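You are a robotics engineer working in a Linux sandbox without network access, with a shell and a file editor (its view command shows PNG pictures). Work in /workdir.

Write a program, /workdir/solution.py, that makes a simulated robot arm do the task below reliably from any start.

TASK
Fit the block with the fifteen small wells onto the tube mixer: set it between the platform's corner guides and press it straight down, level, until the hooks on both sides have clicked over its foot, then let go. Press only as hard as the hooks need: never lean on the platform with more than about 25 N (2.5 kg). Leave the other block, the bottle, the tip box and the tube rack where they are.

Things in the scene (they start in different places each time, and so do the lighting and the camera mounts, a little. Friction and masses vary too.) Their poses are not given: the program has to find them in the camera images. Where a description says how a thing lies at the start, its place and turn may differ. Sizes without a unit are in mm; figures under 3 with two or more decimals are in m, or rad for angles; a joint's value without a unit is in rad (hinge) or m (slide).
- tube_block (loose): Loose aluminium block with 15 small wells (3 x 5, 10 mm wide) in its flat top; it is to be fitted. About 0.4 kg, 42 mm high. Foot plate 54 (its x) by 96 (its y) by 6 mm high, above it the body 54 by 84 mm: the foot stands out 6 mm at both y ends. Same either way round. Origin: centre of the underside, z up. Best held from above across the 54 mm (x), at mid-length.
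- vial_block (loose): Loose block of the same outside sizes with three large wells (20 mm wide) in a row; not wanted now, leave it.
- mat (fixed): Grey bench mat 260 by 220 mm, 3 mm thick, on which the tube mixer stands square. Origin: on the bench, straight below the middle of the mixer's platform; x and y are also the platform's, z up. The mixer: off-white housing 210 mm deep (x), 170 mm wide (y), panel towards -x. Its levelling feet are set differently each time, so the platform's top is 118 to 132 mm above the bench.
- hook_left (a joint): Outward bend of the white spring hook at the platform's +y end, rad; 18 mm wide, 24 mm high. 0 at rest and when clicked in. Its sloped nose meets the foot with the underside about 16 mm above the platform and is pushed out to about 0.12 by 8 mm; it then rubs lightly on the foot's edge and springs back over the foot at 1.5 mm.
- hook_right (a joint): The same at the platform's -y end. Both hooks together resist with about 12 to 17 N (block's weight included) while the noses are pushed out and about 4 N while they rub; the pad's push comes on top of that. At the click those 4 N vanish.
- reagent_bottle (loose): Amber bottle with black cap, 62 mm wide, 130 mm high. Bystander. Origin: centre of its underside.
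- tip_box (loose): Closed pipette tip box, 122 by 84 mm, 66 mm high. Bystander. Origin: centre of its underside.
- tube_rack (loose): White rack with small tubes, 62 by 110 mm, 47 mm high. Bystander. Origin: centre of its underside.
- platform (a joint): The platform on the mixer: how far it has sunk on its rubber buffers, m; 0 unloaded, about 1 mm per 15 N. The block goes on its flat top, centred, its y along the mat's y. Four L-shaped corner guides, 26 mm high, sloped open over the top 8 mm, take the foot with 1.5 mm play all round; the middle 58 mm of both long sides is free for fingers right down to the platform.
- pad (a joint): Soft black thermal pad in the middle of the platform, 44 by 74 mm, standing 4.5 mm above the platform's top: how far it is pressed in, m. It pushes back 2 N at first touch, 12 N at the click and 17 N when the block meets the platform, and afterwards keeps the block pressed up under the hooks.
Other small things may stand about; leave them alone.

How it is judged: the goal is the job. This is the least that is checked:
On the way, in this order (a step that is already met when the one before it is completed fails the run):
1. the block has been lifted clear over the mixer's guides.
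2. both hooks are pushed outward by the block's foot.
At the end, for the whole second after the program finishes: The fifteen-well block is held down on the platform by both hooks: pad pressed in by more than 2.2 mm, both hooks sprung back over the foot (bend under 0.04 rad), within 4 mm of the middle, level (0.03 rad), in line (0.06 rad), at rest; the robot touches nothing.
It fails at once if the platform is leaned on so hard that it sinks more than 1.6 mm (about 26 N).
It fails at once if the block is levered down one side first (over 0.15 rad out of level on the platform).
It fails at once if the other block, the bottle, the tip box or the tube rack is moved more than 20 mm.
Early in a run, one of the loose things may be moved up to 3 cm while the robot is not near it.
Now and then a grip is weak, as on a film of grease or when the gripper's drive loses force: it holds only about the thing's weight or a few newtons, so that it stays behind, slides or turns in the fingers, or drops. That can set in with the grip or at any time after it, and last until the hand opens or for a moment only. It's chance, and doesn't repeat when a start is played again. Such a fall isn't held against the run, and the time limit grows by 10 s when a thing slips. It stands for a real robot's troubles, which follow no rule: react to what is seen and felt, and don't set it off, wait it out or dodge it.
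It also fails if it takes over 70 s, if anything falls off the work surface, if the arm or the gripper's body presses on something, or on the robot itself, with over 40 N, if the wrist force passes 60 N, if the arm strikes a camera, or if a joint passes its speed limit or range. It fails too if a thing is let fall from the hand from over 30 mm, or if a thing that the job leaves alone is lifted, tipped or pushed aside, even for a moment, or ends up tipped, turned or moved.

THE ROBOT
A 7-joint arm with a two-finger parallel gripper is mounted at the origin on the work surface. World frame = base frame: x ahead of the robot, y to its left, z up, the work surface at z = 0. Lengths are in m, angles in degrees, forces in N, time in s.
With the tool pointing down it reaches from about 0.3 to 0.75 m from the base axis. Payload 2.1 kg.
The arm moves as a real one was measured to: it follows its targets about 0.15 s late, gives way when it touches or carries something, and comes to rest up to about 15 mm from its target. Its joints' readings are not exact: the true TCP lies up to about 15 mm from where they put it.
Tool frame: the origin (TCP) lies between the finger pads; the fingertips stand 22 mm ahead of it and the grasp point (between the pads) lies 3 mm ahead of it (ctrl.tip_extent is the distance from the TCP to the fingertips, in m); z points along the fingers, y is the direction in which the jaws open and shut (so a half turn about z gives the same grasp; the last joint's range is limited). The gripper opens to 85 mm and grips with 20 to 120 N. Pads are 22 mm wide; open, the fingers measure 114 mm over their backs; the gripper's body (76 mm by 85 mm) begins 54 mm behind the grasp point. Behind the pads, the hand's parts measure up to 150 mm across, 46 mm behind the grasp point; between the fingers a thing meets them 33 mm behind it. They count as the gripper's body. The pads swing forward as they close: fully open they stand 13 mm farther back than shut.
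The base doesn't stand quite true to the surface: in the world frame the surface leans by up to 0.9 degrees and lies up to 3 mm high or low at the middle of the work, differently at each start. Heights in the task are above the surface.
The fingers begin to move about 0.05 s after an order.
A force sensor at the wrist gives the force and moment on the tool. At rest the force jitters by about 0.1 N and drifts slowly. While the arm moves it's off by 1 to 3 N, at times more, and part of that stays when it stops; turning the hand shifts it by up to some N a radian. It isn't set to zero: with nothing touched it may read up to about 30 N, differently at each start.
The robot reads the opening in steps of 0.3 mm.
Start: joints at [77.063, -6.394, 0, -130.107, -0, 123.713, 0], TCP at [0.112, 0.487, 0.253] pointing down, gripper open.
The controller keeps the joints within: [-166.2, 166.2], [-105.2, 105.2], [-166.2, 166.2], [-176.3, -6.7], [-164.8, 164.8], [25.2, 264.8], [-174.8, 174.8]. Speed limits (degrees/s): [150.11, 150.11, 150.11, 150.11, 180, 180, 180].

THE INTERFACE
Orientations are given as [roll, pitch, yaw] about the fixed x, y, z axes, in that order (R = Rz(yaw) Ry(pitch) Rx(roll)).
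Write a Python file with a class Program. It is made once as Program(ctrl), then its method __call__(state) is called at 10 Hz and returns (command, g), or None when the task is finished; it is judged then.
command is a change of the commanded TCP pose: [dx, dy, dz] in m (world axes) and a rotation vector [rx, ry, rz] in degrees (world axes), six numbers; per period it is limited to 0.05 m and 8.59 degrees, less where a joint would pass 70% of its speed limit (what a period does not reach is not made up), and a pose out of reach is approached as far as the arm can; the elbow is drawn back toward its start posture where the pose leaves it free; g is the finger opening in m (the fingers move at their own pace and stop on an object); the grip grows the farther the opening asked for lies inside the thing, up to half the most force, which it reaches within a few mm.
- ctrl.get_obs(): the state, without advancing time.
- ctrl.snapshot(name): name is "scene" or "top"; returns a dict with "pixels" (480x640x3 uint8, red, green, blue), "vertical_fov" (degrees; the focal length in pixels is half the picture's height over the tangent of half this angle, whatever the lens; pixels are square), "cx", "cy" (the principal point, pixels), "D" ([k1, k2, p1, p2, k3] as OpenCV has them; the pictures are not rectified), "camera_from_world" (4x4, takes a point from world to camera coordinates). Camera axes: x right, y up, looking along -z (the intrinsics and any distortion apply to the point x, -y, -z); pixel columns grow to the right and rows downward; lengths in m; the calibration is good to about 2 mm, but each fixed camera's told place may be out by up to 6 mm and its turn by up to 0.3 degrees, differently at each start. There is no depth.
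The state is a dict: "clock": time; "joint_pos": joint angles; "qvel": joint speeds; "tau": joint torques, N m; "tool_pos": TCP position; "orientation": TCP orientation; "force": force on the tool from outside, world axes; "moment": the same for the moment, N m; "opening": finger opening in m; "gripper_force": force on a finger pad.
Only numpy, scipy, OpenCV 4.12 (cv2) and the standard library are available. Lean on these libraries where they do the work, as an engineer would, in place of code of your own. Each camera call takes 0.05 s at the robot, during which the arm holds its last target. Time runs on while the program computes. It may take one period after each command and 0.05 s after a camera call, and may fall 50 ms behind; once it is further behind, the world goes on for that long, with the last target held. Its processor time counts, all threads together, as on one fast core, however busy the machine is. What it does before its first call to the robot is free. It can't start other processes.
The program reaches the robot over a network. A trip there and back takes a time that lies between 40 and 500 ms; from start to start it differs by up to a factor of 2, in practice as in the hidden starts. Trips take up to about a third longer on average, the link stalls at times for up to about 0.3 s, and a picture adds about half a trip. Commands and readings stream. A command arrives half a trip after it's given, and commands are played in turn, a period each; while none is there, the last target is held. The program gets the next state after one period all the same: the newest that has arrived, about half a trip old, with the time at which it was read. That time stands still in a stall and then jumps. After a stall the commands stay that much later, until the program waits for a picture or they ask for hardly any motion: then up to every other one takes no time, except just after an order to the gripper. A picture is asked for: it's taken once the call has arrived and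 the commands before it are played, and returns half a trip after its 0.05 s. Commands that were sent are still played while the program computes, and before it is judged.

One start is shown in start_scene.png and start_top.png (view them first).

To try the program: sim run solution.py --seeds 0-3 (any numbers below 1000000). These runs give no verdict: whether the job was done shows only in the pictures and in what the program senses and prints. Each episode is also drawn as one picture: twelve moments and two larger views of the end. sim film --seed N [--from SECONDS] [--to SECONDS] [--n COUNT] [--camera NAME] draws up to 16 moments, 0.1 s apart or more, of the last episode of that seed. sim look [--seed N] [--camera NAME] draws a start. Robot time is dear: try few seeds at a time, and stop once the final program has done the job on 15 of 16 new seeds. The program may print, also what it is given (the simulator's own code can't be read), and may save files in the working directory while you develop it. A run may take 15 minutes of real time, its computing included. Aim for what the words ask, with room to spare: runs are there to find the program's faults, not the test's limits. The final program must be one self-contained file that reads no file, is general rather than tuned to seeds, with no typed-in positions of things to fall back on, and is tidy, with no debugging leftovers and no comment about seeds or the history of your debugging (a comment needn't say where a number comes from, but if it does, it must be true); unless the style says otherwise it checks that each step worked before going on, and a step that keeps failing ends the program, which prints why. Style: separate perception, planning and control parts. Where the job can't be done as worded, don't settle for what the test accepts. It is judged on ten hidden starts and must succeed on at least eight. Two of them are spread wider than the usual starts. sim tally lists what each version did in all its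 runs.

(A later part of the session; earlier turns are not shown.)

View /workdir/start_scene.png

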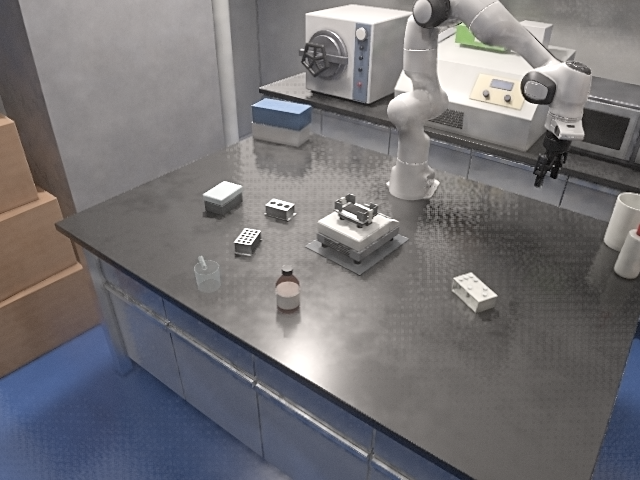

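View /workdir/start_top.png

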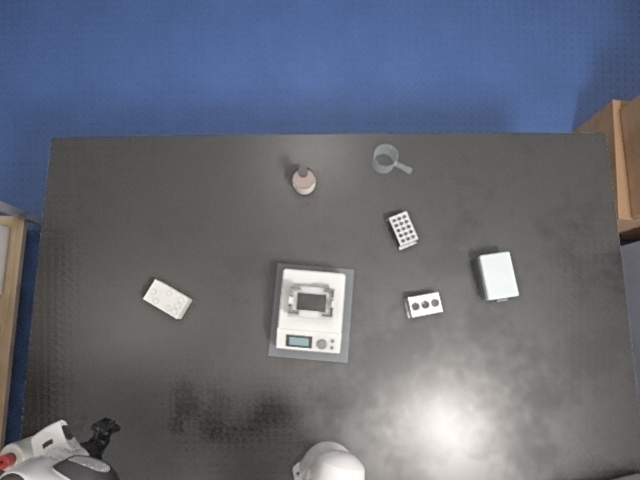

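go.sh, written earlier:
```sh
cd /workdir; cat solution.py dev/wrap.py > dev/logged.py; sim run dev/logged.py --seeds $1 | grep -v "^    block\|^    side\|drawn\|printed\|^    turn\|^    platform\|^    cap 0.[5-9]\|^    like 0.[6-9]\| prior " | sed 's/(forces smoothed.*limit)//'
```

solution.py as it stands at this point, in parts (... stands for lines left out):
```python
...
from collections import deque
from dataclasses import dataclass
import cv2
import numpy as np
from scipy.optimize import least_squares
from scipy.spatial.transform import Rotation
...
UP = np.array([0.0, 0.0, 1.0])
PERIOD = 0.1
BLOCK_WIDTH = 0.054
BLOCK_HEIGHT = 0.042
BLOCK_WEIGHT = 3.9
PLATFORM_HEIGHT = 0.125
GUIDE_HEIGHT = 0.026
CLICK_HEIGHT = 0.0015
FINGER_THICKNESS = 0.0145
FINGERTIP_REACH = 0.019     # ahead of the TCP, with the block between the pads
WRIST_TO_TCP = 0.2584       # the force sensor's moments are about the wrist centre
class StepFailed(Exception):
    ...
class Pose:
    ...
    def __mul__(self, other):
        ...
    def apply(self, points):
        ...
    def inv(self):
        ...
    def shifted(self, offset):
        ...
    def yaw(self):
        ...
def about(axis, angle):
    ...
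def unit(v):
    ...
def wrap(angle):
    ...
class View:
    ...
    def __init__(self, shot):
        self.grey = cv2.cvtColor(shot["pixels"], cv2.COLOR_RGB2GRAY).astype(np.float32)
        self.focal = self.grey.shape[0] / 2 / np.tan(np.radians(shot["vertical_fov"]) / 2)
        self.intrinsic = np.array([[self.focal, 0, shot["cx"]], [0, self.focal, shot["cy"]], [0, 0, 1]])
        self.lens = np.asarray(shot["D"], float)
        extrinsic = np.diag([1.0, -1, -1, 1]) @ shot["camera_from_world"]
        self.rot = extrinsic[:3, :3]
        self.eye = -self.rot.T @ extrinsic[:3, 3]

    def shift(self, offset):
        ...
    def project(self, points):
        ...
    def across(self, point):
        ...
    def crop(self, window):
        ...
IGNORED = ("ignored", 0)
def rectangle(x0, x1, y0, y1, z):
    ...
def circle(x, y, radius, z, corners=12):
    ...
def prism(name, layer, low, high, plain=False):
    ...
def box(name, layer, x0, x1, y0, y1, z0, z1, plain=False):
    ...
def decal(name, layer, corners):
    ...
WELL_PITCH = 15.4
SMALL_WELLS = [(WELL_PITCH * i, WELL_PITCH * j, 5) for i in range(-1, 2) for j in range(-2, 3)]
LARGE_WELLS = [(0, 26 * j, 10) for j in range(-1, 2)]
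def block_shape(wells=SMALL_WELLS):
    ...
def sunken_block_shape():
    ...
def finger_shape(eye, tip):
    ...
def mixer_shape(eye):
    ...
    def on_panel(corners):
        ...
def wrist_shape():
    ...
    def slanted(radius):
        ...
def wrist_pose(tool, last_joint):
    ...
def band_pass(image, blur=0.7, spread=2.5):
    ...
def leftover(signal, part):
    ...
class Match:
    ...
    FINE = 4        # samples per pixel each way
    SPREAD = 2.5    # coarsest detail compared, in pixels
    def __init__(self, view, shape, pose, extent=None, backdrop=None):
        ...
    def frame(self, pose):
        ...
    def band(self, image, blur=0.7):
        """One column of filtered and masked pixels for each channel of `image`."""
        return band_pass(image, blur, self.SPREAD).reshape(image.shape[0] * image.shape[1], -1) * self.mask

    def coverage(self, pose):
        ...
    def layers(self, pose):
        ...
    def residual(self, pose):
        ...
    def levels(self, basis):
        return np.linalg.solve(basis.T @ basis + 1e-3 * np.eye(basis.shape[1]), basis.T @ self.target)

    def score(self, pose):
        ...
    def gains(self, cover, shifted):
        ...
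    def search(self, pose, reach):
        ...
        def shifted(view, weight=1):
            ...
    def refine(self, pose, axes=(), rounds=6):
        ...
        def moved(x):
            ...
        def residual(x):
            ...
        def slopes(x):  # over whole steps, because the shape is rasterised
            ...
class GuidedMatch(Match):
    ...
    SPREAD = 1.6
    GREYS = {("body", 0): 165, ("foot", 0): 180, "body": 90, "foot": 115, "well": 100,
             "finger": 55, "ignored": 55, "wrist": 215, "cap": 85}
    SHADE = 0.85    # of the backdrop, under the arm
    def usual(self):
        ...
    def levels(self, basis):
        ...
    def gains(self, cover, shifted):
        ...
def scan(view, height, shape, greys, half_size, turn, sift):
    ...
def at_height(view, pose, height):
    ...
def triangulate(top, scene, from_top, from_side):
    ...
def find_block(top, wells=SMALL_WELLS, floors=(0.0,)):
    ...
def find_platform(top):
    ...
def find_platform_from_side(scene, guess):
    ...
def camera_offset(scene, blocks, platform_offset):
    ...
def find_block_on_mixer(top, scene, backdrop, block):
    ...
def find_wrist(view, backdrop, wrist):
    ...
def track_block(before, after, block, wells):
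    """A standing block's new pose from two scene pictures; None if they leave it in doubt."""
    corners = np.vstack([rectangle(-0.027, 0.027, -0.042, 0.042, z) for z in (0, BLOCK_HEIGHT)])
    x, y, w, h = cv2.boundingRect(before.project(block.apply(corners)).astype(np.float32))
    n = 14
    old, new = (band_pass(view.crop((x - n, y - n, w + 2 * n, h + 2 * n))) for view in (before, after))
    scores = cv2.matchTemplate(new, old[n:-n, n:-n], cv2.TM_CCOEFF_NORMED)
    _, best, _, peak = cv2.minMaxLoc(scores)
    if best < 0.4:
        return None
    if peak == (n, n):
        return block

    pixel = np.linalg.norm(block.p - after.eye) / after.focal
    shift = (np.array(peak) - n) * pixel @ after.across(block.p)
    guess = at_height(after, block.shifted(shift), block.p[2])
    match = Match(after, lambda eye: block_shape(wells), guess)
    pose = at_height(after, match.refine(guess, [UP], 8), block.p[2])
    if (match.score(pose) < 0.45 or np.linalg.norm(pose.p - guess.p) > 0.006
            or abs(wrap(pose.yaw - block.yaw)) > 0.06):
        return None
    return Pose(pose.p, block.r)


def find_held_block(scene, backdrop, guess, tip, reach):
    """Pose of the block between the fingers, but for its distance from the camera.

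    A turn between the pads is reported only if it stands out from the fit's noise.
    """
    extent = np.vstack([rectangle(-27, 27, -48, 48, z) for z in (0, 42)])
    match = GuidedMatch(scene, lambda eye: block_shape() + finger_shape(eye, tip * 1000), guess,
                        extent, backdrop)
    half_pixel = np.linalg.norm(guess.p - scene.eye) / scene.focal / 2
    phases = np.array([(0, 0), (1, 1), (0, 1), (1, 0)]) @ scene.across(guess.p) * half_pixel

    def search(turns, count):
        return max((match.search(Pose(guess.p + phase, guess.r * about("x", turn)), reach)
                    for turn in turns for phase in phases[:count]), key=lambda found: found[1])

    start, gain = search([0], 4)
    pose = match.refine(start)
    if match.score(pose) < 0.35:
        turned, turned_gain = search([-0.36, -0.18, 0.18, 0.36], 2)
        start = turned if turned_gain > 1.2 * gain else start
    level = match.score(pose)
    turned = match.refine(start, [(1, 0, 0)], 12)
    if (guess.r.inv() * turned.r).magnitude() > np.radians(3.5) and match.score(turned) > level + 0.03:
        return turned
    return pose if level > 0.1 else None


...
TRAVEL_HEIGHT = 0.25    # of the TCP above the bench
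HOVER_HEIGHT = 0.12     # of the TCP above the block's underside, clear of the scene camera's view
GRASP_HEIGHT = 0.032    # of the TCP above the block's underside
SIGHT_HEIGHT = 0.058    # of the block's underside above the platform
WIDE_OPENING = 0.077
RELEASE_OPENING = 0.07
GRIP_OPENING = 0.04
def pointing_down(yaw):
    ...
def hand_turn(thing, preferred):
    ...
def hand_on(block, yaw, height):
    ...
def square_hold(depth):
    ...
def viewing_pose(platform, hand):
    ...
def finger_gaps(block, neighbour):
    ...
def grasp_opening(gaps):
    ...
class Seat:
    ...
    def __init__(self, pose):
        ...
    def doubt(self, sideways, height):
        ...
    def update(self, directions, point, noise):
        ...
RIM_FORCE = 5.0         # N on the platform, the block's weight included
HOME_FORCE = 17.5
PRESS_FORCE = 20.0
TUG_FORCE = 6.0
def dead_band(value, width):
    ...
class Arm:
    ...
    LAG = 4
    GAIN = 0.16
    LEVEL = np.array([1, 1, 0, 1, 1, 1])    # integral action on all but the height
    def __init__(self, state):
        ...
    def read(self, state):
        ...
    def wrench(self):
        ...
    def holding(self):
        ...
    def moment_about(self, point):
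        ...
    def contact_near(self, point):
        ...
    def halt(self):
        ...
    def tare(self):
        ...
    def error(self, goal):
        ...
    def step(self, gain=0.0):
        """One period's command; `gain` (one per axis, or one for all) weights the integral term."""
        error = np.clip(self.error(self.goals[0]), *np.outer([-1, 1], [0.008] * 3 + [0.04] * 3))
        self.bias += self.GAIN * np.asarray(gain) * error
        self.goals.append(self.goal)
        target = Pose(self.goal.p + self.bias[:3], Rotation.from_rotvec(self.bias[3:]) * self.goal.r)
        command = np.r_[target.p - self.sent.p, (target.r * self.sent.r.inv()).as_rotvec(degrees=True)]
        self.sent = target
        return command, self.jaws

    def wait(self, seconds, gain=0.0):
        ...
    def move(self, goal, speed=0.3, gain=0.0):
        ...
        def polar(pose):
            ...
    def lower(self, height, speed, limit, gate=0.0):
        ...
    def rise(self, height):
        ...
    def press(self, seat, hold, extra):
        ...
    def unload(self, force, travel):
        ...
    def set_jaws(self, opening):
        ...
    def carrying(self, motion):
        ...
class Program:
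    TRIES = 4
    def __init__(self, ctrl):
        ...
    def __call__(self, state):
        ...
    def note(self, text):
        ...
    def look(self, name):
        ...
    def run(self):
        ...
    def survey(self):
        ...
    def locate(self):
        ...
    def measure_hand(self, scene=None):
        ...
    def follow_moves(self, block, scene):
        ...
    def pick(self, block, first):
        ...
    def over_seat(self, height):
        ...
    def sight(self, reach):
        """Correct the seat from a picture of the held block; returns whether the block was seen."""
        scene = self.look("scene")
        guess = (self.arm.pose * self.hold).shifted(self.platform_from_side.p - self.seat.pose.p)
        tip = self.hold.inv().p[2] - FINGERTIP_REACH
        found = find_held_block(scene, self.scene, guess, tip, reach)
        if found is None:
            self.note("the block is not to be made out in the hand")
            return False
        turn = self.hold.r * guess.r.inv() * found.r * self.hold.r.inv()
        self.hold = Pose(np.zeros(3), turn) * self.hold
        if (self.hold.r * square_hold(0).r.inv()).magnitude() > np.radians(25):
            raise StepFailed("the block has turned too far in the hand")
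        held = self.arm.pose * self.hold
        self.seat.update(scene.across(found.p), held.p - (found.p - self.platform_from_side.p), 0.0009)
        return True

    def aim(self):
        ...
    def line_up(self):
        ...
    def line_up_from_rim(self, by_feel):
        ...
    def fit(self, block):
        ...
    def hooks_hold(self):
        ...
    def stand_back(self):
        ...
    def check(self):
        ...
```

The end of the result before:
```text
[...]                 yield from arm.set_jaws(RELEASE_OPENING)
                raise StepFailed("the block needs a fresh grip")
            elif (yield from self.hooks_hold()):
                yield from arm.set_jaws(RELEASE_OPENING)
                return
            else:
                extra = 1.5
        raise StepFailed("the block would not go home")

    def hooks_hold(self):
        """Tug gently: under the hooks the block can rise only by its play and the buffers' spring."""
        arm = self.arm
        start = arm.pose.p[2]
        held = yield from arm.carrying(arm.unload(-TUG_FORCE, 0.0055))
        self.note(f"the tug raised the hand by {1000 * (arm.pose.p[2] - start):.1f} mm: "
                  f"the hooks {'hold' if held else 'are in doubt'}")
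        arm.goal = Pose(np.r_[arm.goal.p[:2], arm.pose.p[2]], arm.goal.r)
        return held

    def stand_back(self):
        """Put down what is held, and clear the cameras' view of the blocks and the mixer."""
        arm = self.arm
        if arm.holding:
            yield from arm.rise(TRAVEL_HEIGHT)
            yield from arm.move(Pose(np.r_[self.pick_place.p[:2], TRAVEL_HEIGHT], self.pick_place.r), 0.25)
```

```bash
cd /workdir && sed -n 1092,1115p solution.py; awk 'length>100{print NR": "length}' solution.py; cat dev/go.sh; cat dev/wrap.py; sim tally | tail -30
```

```text
        arm.goal = Pose(np.r_[arm.goal.p[:2], arm.pose.p[2]], arm.goal.r)
        return held

    def stand_back(self):
        """Put down what is held, and clear the cameras' view of the blocks and the mixer."""
        arm = self.arm
        if arm.holding:
            yield from arm.rise(TRAVEL_HEIGHT)
            yield from arm.move(Pose(np.r_[self.pick_place.p[:2], TRAVEL_HEIGHT], self.pick_place.r), 0.25)
            yield from arm.move(self.pick_place.shifted(UP * 0.05), 0.15)
            yield from arm.wait(0.5)
            arm.tare()
            yield from arm.lower(self.pick_place.p[2] - 0.01, 0.03, 3.0)
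        if arm.jaws == GRIP_OPENING:
            yield from arm.set_jaws(RELEASE_OPENING)
        yield from arm.rise(TRAVEL_HEIGHT)
        yield from arm.move(viewing_pose(self.platform, arm.goal), 0.35)
        yield from arm.wait(0.3)

    def check(self):
        block = self.locate()
        offset = self.platform.inv().apply(block.p)
        if np.hypot(*offset[:2]) > 0.004 or offset[2] > CLICK_HEIGHT + 0.003:
            raise StepFailed("the block is not down on the platform")
81: 104
218: 101
275: 107
298: 102
418: 101
445: 101
507: 103
548: 103
701: 101
702: 103
711: 102
749: 102
802: 101
935: 101
1003: 103
1086: 102
1100: 107
cd /workdir; cat solution.py dev/wrap.py > dev/logged.py; sim run dev/logged.py --seeds $1 | grep -v "^    block\|^    side\|drawn\|printed\|^    turn\|^    platform\|^    cap 0.[5-9]\|^    like 0.[6-9]\| prior \|track 0.[6-9]\|like .* 0.[7-9]" | sed 's/(forces smoothed.*limit)//'
np.set_printoptions(suppress=True)
_P=Program
class _Ctl:
    def __init__(s,c,o): s.c=c;s.o=o;s.tip_extent=c.tip_extent
    def get_obs(s): return s.c.get_obs()
    def snapshot(s,n):
        d=s.c.snapshot(n);s.o._shots.append((len(s.o._log),n,d,s.c.get_obs()));return d
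class Program(_P):
    def __init__(s,c):
        s._log=[];s._shots=[];s._notes=[];_P.__init__(s,_Ctl(c,s))
    def note(s,*w):
        s._notes.append((len(s._log),' '.join(map(str,w))));_P.note(s,*w)
    def __call__(s,st):
        import pickle,time,traceback
        try: r=_P.__call__(s,st)
        except Exception: traceback.print_exc(file=__import__('sys').stdout);r=None
        a=s.arm;seat=getattr(s,'seat',None);hold=getattr(s,'hold',None)
        s._log.append(dict(st=st,goal=(a.goal.p,a.goal.r.as_rotvec()),bias=a.bias.copy(),zero=a.zero.copy(),jaws=a.jaws,
            seat=seat and (seat.pose.p,seat.pose.r.as_rotvec()),hold=hold and (hold.p,hold.r.as_rotvec())))
        if r is None:
            n='/workdir/dev/runs/%d.pkl'%(time.time_ns()//10**6%10**9);pickle.dump((s._log,s._shots,s._notes),open(n,'wb'));print(n)
        return r
versions 1-5: 22 runs
version 6, dev/lever.py: 1 runs, on seeds 4; peak wrist force 19 N, highest fall 0 mm, largest shift of a thing to be left alone 0 mm
version 7, dev/logged.py: 4 runs, on seeds 4-7; peak wrist force 16 N, highest fall 0 mm, largest shift of a thing to be left alone 0 mm
version 8, dev/logged.py: 6 runs, on seeds 4,8-12; peak wrist force 19 N, highest fall 1 mm, largest shift of a thing to be left alone 0 mm
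version 9, dev/logged.py: 8 runs, on seeds 9,13-19; peak wrist force 19 N, highest fall 0 mm, largest shift of a thing to be left alone 0 mm
version 10, dev/logged_weak.py: 1 runs, on seeds 20; peak wrist force 18 N, highest fall 0 mm, largest shift of a thing to be left alone 0 mm
version 11, dev/logged_drop.py: 1 runs, on seeds 21; peak wrist force 36 N, highest fall 18 mm, largest shift of a thing to be left alone 0 mm
version 12, dev/logged_aim.py: 1 runs, on seeds 22; peak wrist force 16 N, highest fall 0 mm, largest shift of a thing to be left alone 0 mm
version 13, dev/logged_carry.py: 1 runs, on seeds 23; peak wrist force 10 N, highest fall 84 mm, largest shift of a thing to be left alone 0 mm
version 14, dev/logged_weak.py: 1 runs, on seeds 20; peak wrist force 16 N, highest fall 0 mm, largest shift of a thing to be left alone 0 mm
version 15, dev/logged_drop.py: 1 runs, on seeds 21; peak wrist force 15 N, highest fall 19 mm, largest shift of a thing to be left alone 0 mm
version 16, dev/logged_lift.py: 1 runs, on seeds 24; peak wrist force 16 N, highest fall 156 mm, largest shift of a thing to be left alone 0 mm
version 17, dev/logged_drop.py: 1 runs, on seeds 25; peak wrist force 16 N, highest fall 13 mm, largest shift of a thing to be left alone 0 mm
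The program as it stands hasn't run.
```

```bash
cd /workdir && python3 - <<'E'
s=open('solution.py').read()
def rep(a,b):
    global s
    assert s.count(a)==1,a
    s=s.replace(a,b)
rep('''        self.intrinsic = np.array([[self.focal, 0, shot["cx"]], [0, self.focal, shot["cy"]], [0, 0, 1]])
''','''        self.intrinsic = np.diag([self.focal, self.focal, 1])
        self.intrinsic[:2, 2] = shot["cx"], shot["cy"]
''')
rep('''        return band_pass(image, blur, self.SPREAD).reshape(image.shape[0] * image.shape[1], -1) * self.mask
''','''        pixels = image.shape[0] * image.shape[1]
        return band_pass(image, blur, self.SPREAD).reshape(pixels, -1) * self.mask
''')
rep('''        return np.linalg.solve(basis.T @ basis + 1e-3 * np.eye(basis.shape[1]), basis.T @ self.target)
''','''        gram = basis.T @ basis + 1e-3 * np.eye(basis.shape[1])
        return np.linalg.solve(gram, basis.T @ self.target)
''')
rep('''    old, new = (band_pass(view.crop((x - n, y - n, w + 2 * n, h + 2 * n))) for view in (before, after))
''','''    window = (x - n, y - n, w + 2 * n, h + 2 * n)
    old, new = band_pass(before.crop(window)), band_pass(after.crop(window))
''')
rep('''    if (guess.r.inv() * turned.r).magnitude() > np.radians(3.5) and match.score(turned) > level + 0.03:
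''','''    angle = (guess.r.inv() * turned.r).magnitude()
    if angle > np.radians(3.5) and match.score(turned) > level + 0.03:
''')
rep('''        target = Pose(self.goal.p + self.bias[:3], Rotation.from_rotvec(self.bias[3:]) * self.goal.r)
        command = np.r_[target.p - self.sent.p, (target.r * self.sent.r.inv()).as_rotvec(degrees=True)]
''','''        target = Pose(self.goal.p + self.bias[:3],
                      Rotation.from_rotvec(self.bias[3:]) * self.goal.r)
        turn = (target.r * self.sent.r.inv()).as_rotvec(degrees=True)
        command = np.r_[target.p - self.sent.p, turn]
''')
rep('''        self.seat.update(scene.across(found.p), held.p - (found.p - self.platform_from_side.p), 0.0009)
''','''        seen_offset = found.p - self.platform_from_side.p
        self.seat.update(scene.across(found.p), held.p - seen_offset, 0.0009)
''')
rep('''            yield from arm.move(Pose(np.r_[self.pick_place.p[:2], TRAVEL_HEIGHT], self.pick_place.r), 0.25)
''','''            above = Pose(np.r_[self.pick_place.p[:2], TRAVEL_HEIGHT], self.pick_place.r)
            yield from arm.move(above, 0.25)
''')
rep('''    def check(self):
        block = self.locate()
        offset = self.platform.inv().apply(block.p)
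        if np.hypot(*offset[:2]) > 0.004 or offset[2] > CLICK_HEIGHT + 0.003:
''','''    def check(self):
        """Make sure by sight that the block has stayed down, to within the cameras' noise."""
        offset = self.platform.inv().apply(self.locate().p)
        off_centre = np.hypot(*offset[:2])
        self.note(f"the block is seen {1000 * offset[2]:.1f} mm above the platform, "
                  f"{1000 * off_centre:.1f} mm from its middle")
        if off_centre > 0.006 or offset[2] > CLICK_HEIGHT + 0.003:
''')
open('solution.py','w').write(s)
E
awk 'length>102{print NR": "length}' solution.py; python3 -m pyflakes solution.py 2>&1 | head; grep -n "print(" solution.py; sh dev/go.sh 26-27
```

```text
869:        print(f"{self.arm.state['clock']:5.1f} s: {text}")
seed 26: ran (29.53 s, 1.43 s of it while the program computed)
  peaks : {'wrist_N': 16.29, 'joint_speed': 0.49}
     10.0 s: gripped
     22.3 s: the press ended 'home' at 18.3 N
     24.1 s: the tug raised the hand by 2.8 mm: the hooks hold
     28.1 s: the block is seen 1.3 mm above the platform, 1.2 mm from its middle
     28.1 s: the block is fitted
    /workdir/dev/runs/217931126.pkl
seed 27: ran (30.98 s, 1.34 s of it while the program computed)
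  peaks : {'wrist_N': 16.89, 'joint_speed': 0.25}
     10.8 s: gripped
     23.5 s: the press ended 'home' at 18.1 N
     25.5 s: the tug raised the hand by 3.3 mm: the hooks hold
     29.5 s: the block is seen 1.7 mm above the platform, 0.7 mm from its middle
     29.5 s: the block is fitted
    /workdir/dev/runs/217931497.pkl
2 run
```

```bash
cd /workdir && sim run solution.py --seeds 100-103
```

```text
seed 100: ran (29.39 s, 1.45 s of it while the program computed)
  peaks (forces smoothed over 0.04 s; joint_speed as a share of its limit): {'wrist_N': 15.41, 'joint_speed': 0.28}
  printed:
     10.4 s: gripped
     22.0 s: the press ended 'home' at 18.2 N
     23.9 s: the tug raised the hand by 3.3 mm: the hooks hold
     27.9 s: the block is seen 1.7 mm above the platform, 0.6 mm from its middle
     27.9 s: the block is fitted
seed 101: ran (31.47 s, 1.91 s of it while the program computed)
  peaks (forces smoothed over 0.04 s; joint_speed as a share of its limit): {'wrist_N': 15.37, 'joint_speed': 0.36}
  printed:
     12.6 s: gripped
     24.1 s: the press ended 'home' at 19.5 N
     26.0 s: the tug raised the hand by 3.3 mm: the hooks hold
     30.0 s: the block is seen 1.7 mm above the platform, 0.8 mm from its middle
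     30.0 s: the block is fitted
seed 102: ran (38.14 s, 2.38 s of it while the program computed)
  peaks (forces smoothed over 0.04 s; joint_speed as a share of its limit): {'wrist_N': 14.47, 'joint_speed': 0.32}
  printed:
     11.0 s: gripped
     16.1 s: the block has turned in the hand; levelling it
     21.6 s: the press ended 'rim' at 5.1 N
     31.0 s: the press ended 'home' at 18.1 N
     32.9 s: the tug raised the hand by 3.3 mm: the hooks hold
     36.7 s: the block is seen 0.8 mm above the platform, 2.0 mm from its middle
     36.7 s: the block is fitted
seed 103: ran (29.54 s, 1.35 s of it while the program computed)
  peaks (forces smoothed over 0.04 s; joint_speed as a share of its limit): {'wrist_N': 17.16, 'joint_speed': 0.38}
  printed:
     10.2 s: gripped
     22.1 s: the press ended 'home' at 18.9 N
     24.0 s: the tug raised the hand by 3.3 mm: the hooks hold
     28.2 s: the block is seen 0.2 mm above the platform, 0.9 mm from its middle
     28.2 s: the block is fitted
seed 100 drawn, picture: /workdir/pics/film_55_100.png
seed 101 drawn, picture: /workdir/pics/film_55_101.png
seed 102 drawn, picture: /workdir/pics/film_55_102.png
seed 103 drawn, picture: /workdir/pics/film_55_103.png
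4 run
```

View /workdir/pics/film_55_102.png

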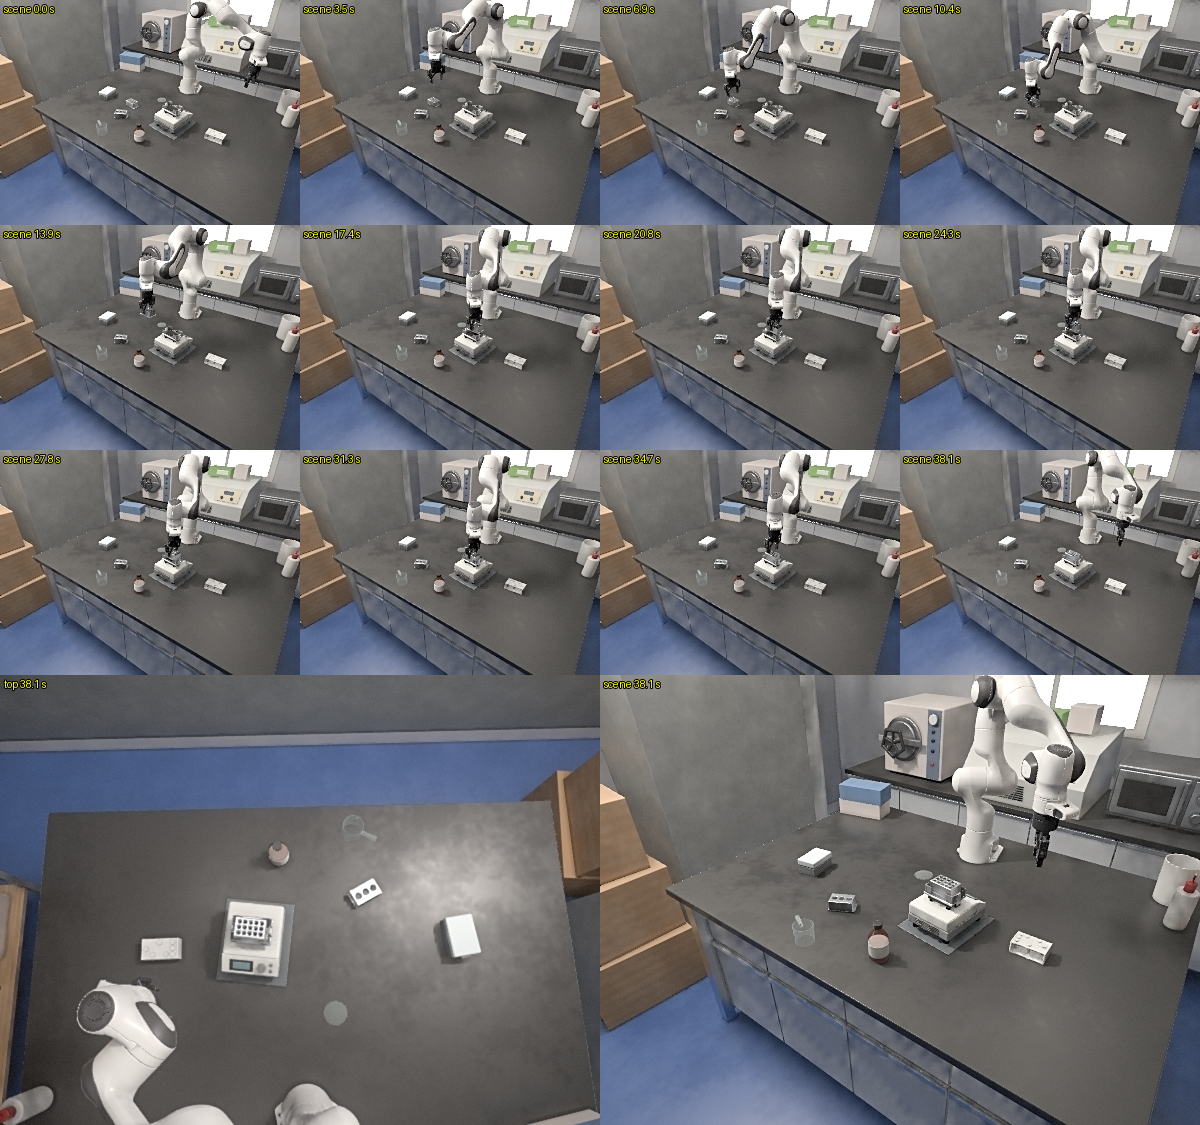

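```bash
cd /workdir && sim run solution.py --seeds 104-109 | grep -v "drawn\|printed" | sed 's/(forces smoothed.*limit)//'
```

```text
seed 104: ran (29.33 s, 1.57 s of it while the program computed)
  peaks : {'wrist_N': 14.57, 'joint_speed': 0.38}
     10.8 s: gripped
     21.9 s: the press ended 'home' at 18.0 N
     23.8 s: the tug raised the hand by 3.3 mm: the hooks hold
     28.0 s: the block is seen 2.6 mm above the platform, 0.8 mm from its middle
     28.0 s: the block is fitted
seed 105: ran (31.38 s, 1.47 s of it while the program computed)
  peaks : {'wrist_N': 17.21, 'joint_speed': 0.51}
      9.7 s: gripped
     24.0 s: the press ended 'home' at 20.9 N
     25.9 s: the tug raised the hand by 3.4 mm: the hooks hold
     30.0 s: the block is seen 1.4 mm above the platform, 1.4 mm from its middle
     30.0 s: the block is fitted
seed 106: ran (29.71 s, 1.53 s of it while the program computed)
  peaks : {'wrist_N': 16.53, 'joint_speed': 0.25}
     10.6 s: gripped
     22.5 s: the press ended 'home' at 18.0 N
     24.4 s: the tug raised the hand by 3.5 mm: the hooks hold
     28.3 s: the block is seen 1.4 mm above the platform, 1.3 mm from its middle
     28.3 s: the block is fitted
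seed 107: ran (30.15 s, 1.52 s of it while the program computed)
  peaks : {'wrist_N': 16.71, 'joint_speed': 0.29}
     10.6 s: gripped
     22.6 s: the press ended 'home' at 18.0 N
     24.5 s: the tug raised the hand by 3.0 mm: the hooks hold
     28.7 s: the block is seen 1.9 mm above the platform, 0.7 mm from its middle
     28.7 s: the block is fitted
seed 108: ran (29.57 s, 1.64 s of it while the program computed)
  peaks : {'wrist_N': 17.69, 'joint_speed': 0.3}
     10.4 s: gripped
     22.5 s: the press ended 'home' at 18.6 N
     24.4 s: the tug raised the hand by 3.2 mm: the hooks hold
     28.1 s: the block is seen 1.5 mm above the platform, 0.1 mm from its middle
     28.1 s: the block is fitted
seed 109: ran (31.08 s, 1.35 s of it while the program computed)
  peaks : {'wrist_N': 16.15, 'joint_speed': 0.36}
     11.2 s: gripped
     23.4 s: the press ended 'home' at 19.4 N
     25.3 s: the tug raised the hand by 3.1 mm: the hooks hold
     29.6 s: the block is seen 3.1 mm above the platform, 1.9 mm from its middle
     29.6 s: the block is fitted
6 run
```

```bash
cd /workdir && sim run solution.py --seeds 110-115 | grep -v "printed" | sed 's/(forces smoothed.*limit)//'; sim tally | tail -4
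```

```text
seed 110: ran (31.01 s, 1.62 s of it while the program computed)
  peaks : {'wrist_N': 15.29, 'joint_speed': 0.23}
     10.4 s: gripped
     23.5 s: the press ended 'home' at 18.0 N
     25.4 s: the tug raised the hand by 3.4 mm: the hooks hold
     29.6 s: the block is seen 1.6 mm above the platform, 1.4 mm from its middle
     29.6 s: the block is fitted
seed 111: ran (31.3 s, 1.77 s of it while the program computed)
  peaks : {'wrist_N': 15.89, 'joint_speed': 0.44}
     11.6 s: gripped
     24.2 s: the press ended 'home' at 18.7 N
     26.0 s: the tug raised the hand by 2.7 mm: the hooks hold
     29.9 s: the block is seen 1.5 mm above the platform, 1.1 mm from its middle
     29.9 s: the block is fitted
seed 112: ran (31.65 s, 1.88 s of it while the program computed)
  peaks : {'wrist_N': 17.61, 'joint_speed': 0.32}
     11.1 s: gripped
     24.1 s: the press ended 'home' at 20.2 N
     26.1 s: the tug raised the hand by 3.1 mm: the hooks hold
     30.2 s: the block is seen 0.9 mm above the platform, 0.0 mm from its middle
     30.2 s: the block is fitted
seed 113: ran (29.14 s, 1.82 s of it while the program computed)
  peaks : {'wrist_N': 14.41, 'joint_speed': 0.43}
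     10.1 s: gripped
     22.1 s: the press ended 'home' at 18.7 N
     23.9 s: the tug raised the hand by 3.1 mm: the hooks hold
     27.7 s: the block is seen 1.2 mm above the platform, 0.8 mm from its middle
     27.7 s: the block is fitted
seed 114: ran (40.82 s, 1.76 s of it while the program computed)
  peaks : {'wrist_N': 16.4, 'joint_speed': 0.41}
      6.7 s: the block is not where it was
     19.7 s: gripped
     33.0 s: the press ended 'home' at 18.8 N
     35.0 s: the tug raised the hand by 3.5 mm: the hooks hold
     39.4 s: the block is seen 1.9 mm above the platform, 1.5 mm from its middle
     39.4 s: the block is fitted
seed 115: ran (31.26 s, 1.98 s of it while the program computed)
  peaks : {'wrist_N': 15.62, 'joint_speed': 0.3}
     10.9 s: gripped
     24.1 s: the press ended 'home' at 18.2 N
     25.8 s: the tug raised the hand by 3.0 mm: the hooks hold
     29.8 s: the block is seen 1.2 mm above the platform, 2.5 mm from its middle
     29.8 s: the block is fitted
seed 110 drawn, picture: /workdir/pics/film_67_110.png
seed 111 drawn, picture: /workdir/pics/film_67_111.png
seed 112 drawn, picture: /workdir/pics/film_67_112.png
seed 113 drawn, picture: /workdir/pics/film_67_113.png
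seed 114 drawn, picture: /workdir/pics/film_67_114.png
seed 115 drawn, picture: /workdir/pics/film_67_115.png
6 run
version 16, dev/logged_lift.py: 1 runs, on seeds 24; peak wrist force 16 N, highest fall 156 mm, largest shift of a thing to be left alone 0 mm
version 17, dev/logged_drop.py: 1 runs, on seeds 25; peak wrist force 16 N, highest fall 13 mm, largest shift of a thing to be left alone 0 mm
version 18, dev/logged.py: 2 runs, on seeds 26-27; peak wrist force 17 N, highest fall 0 mm, largest shift of a thing to be left alone 0 mm
version 19, solution.py as it stands: 16 runs, on seeds 100-115; peak wrist force 18 N, highest fall 0 mm, largest shift of a thing to be left alone 0 mm
```

View /workdir/pics/film_67_114.png

```bash
cd /workdir && python3 - <<'E'
import cv2,glob,numpy as np
fs=[sorted(glob.glob(f'pics/film_*_{s}.png'))[-1] for s in range(100,116)]
t=[]
for s,f in zip(range(100,116),fs):
    im=cv2.imread(f)
    c=cv2.resize(im[790:1010,790:1090],None,fx=1.3,fy=1.3,interpolation=cv2.INTER_CUBIC)
    cv2.putText(c,str(s),(4,18),0,0.6,(0,255,255),2);t.append(c)
cv2.imwrite('dev/ends.png',np.vstack([np.hstack(t[i:i+4]) for i in range(0,16,4)]))
E
```

View /workdir/dev/ends.png

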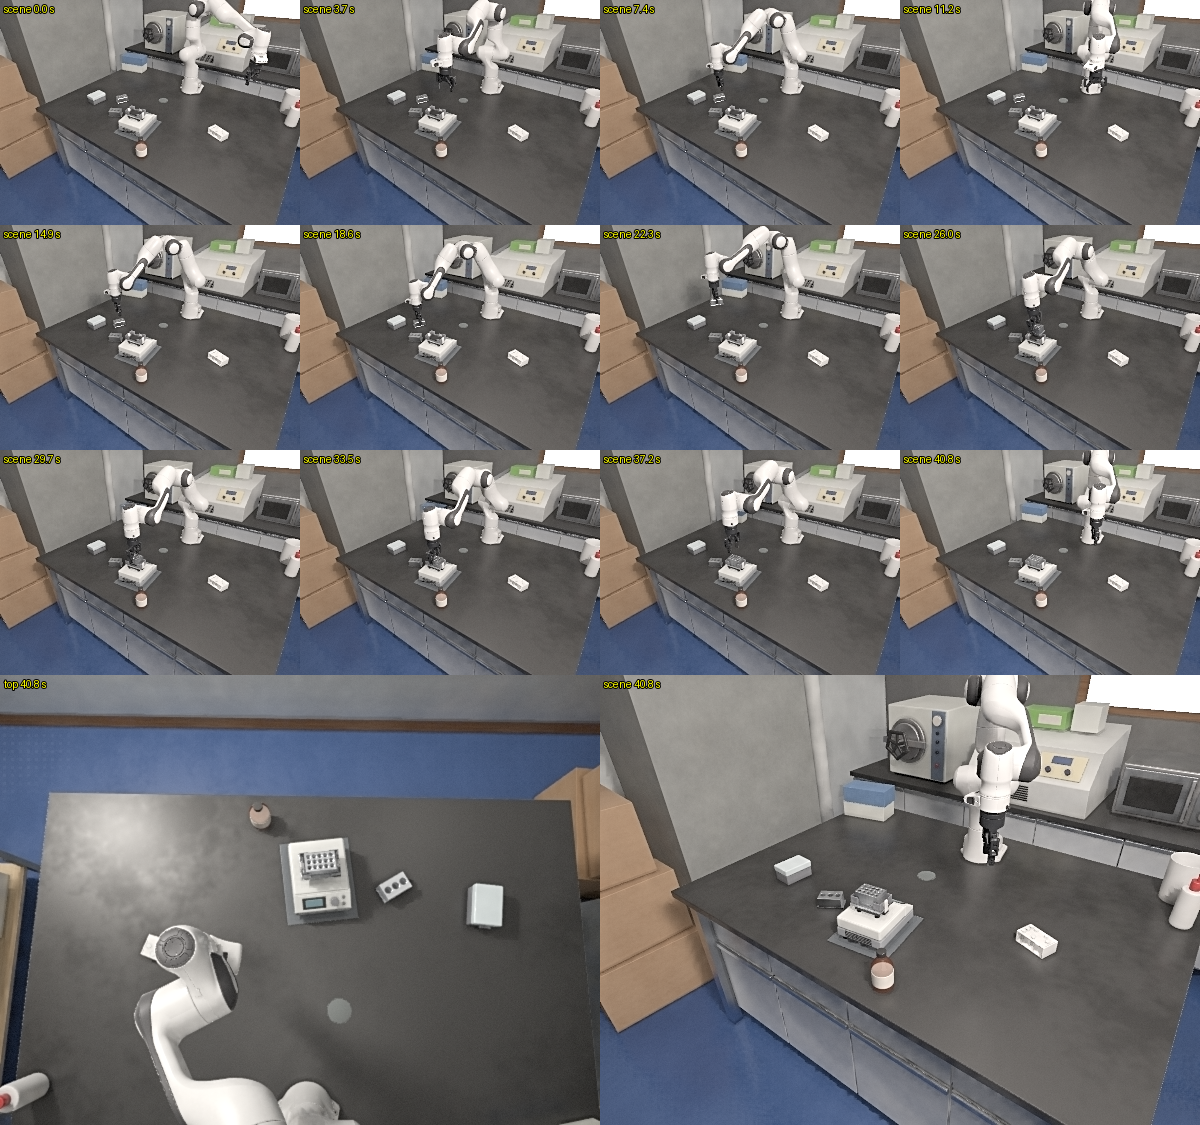

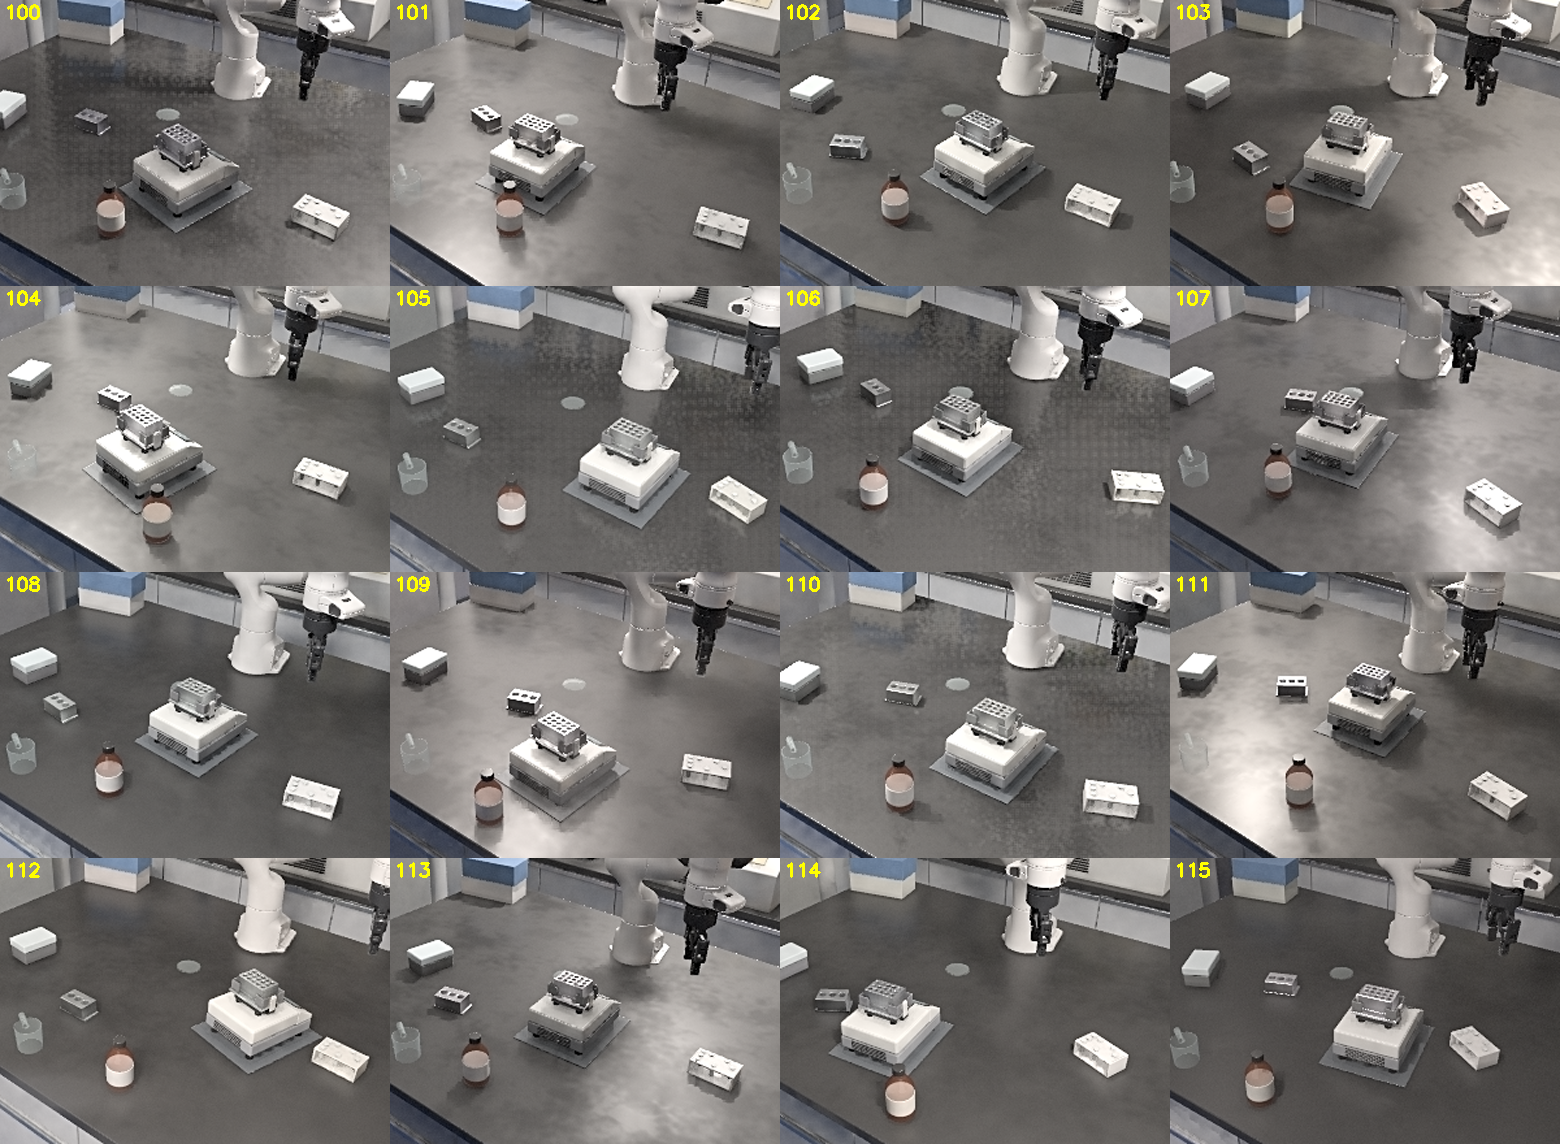

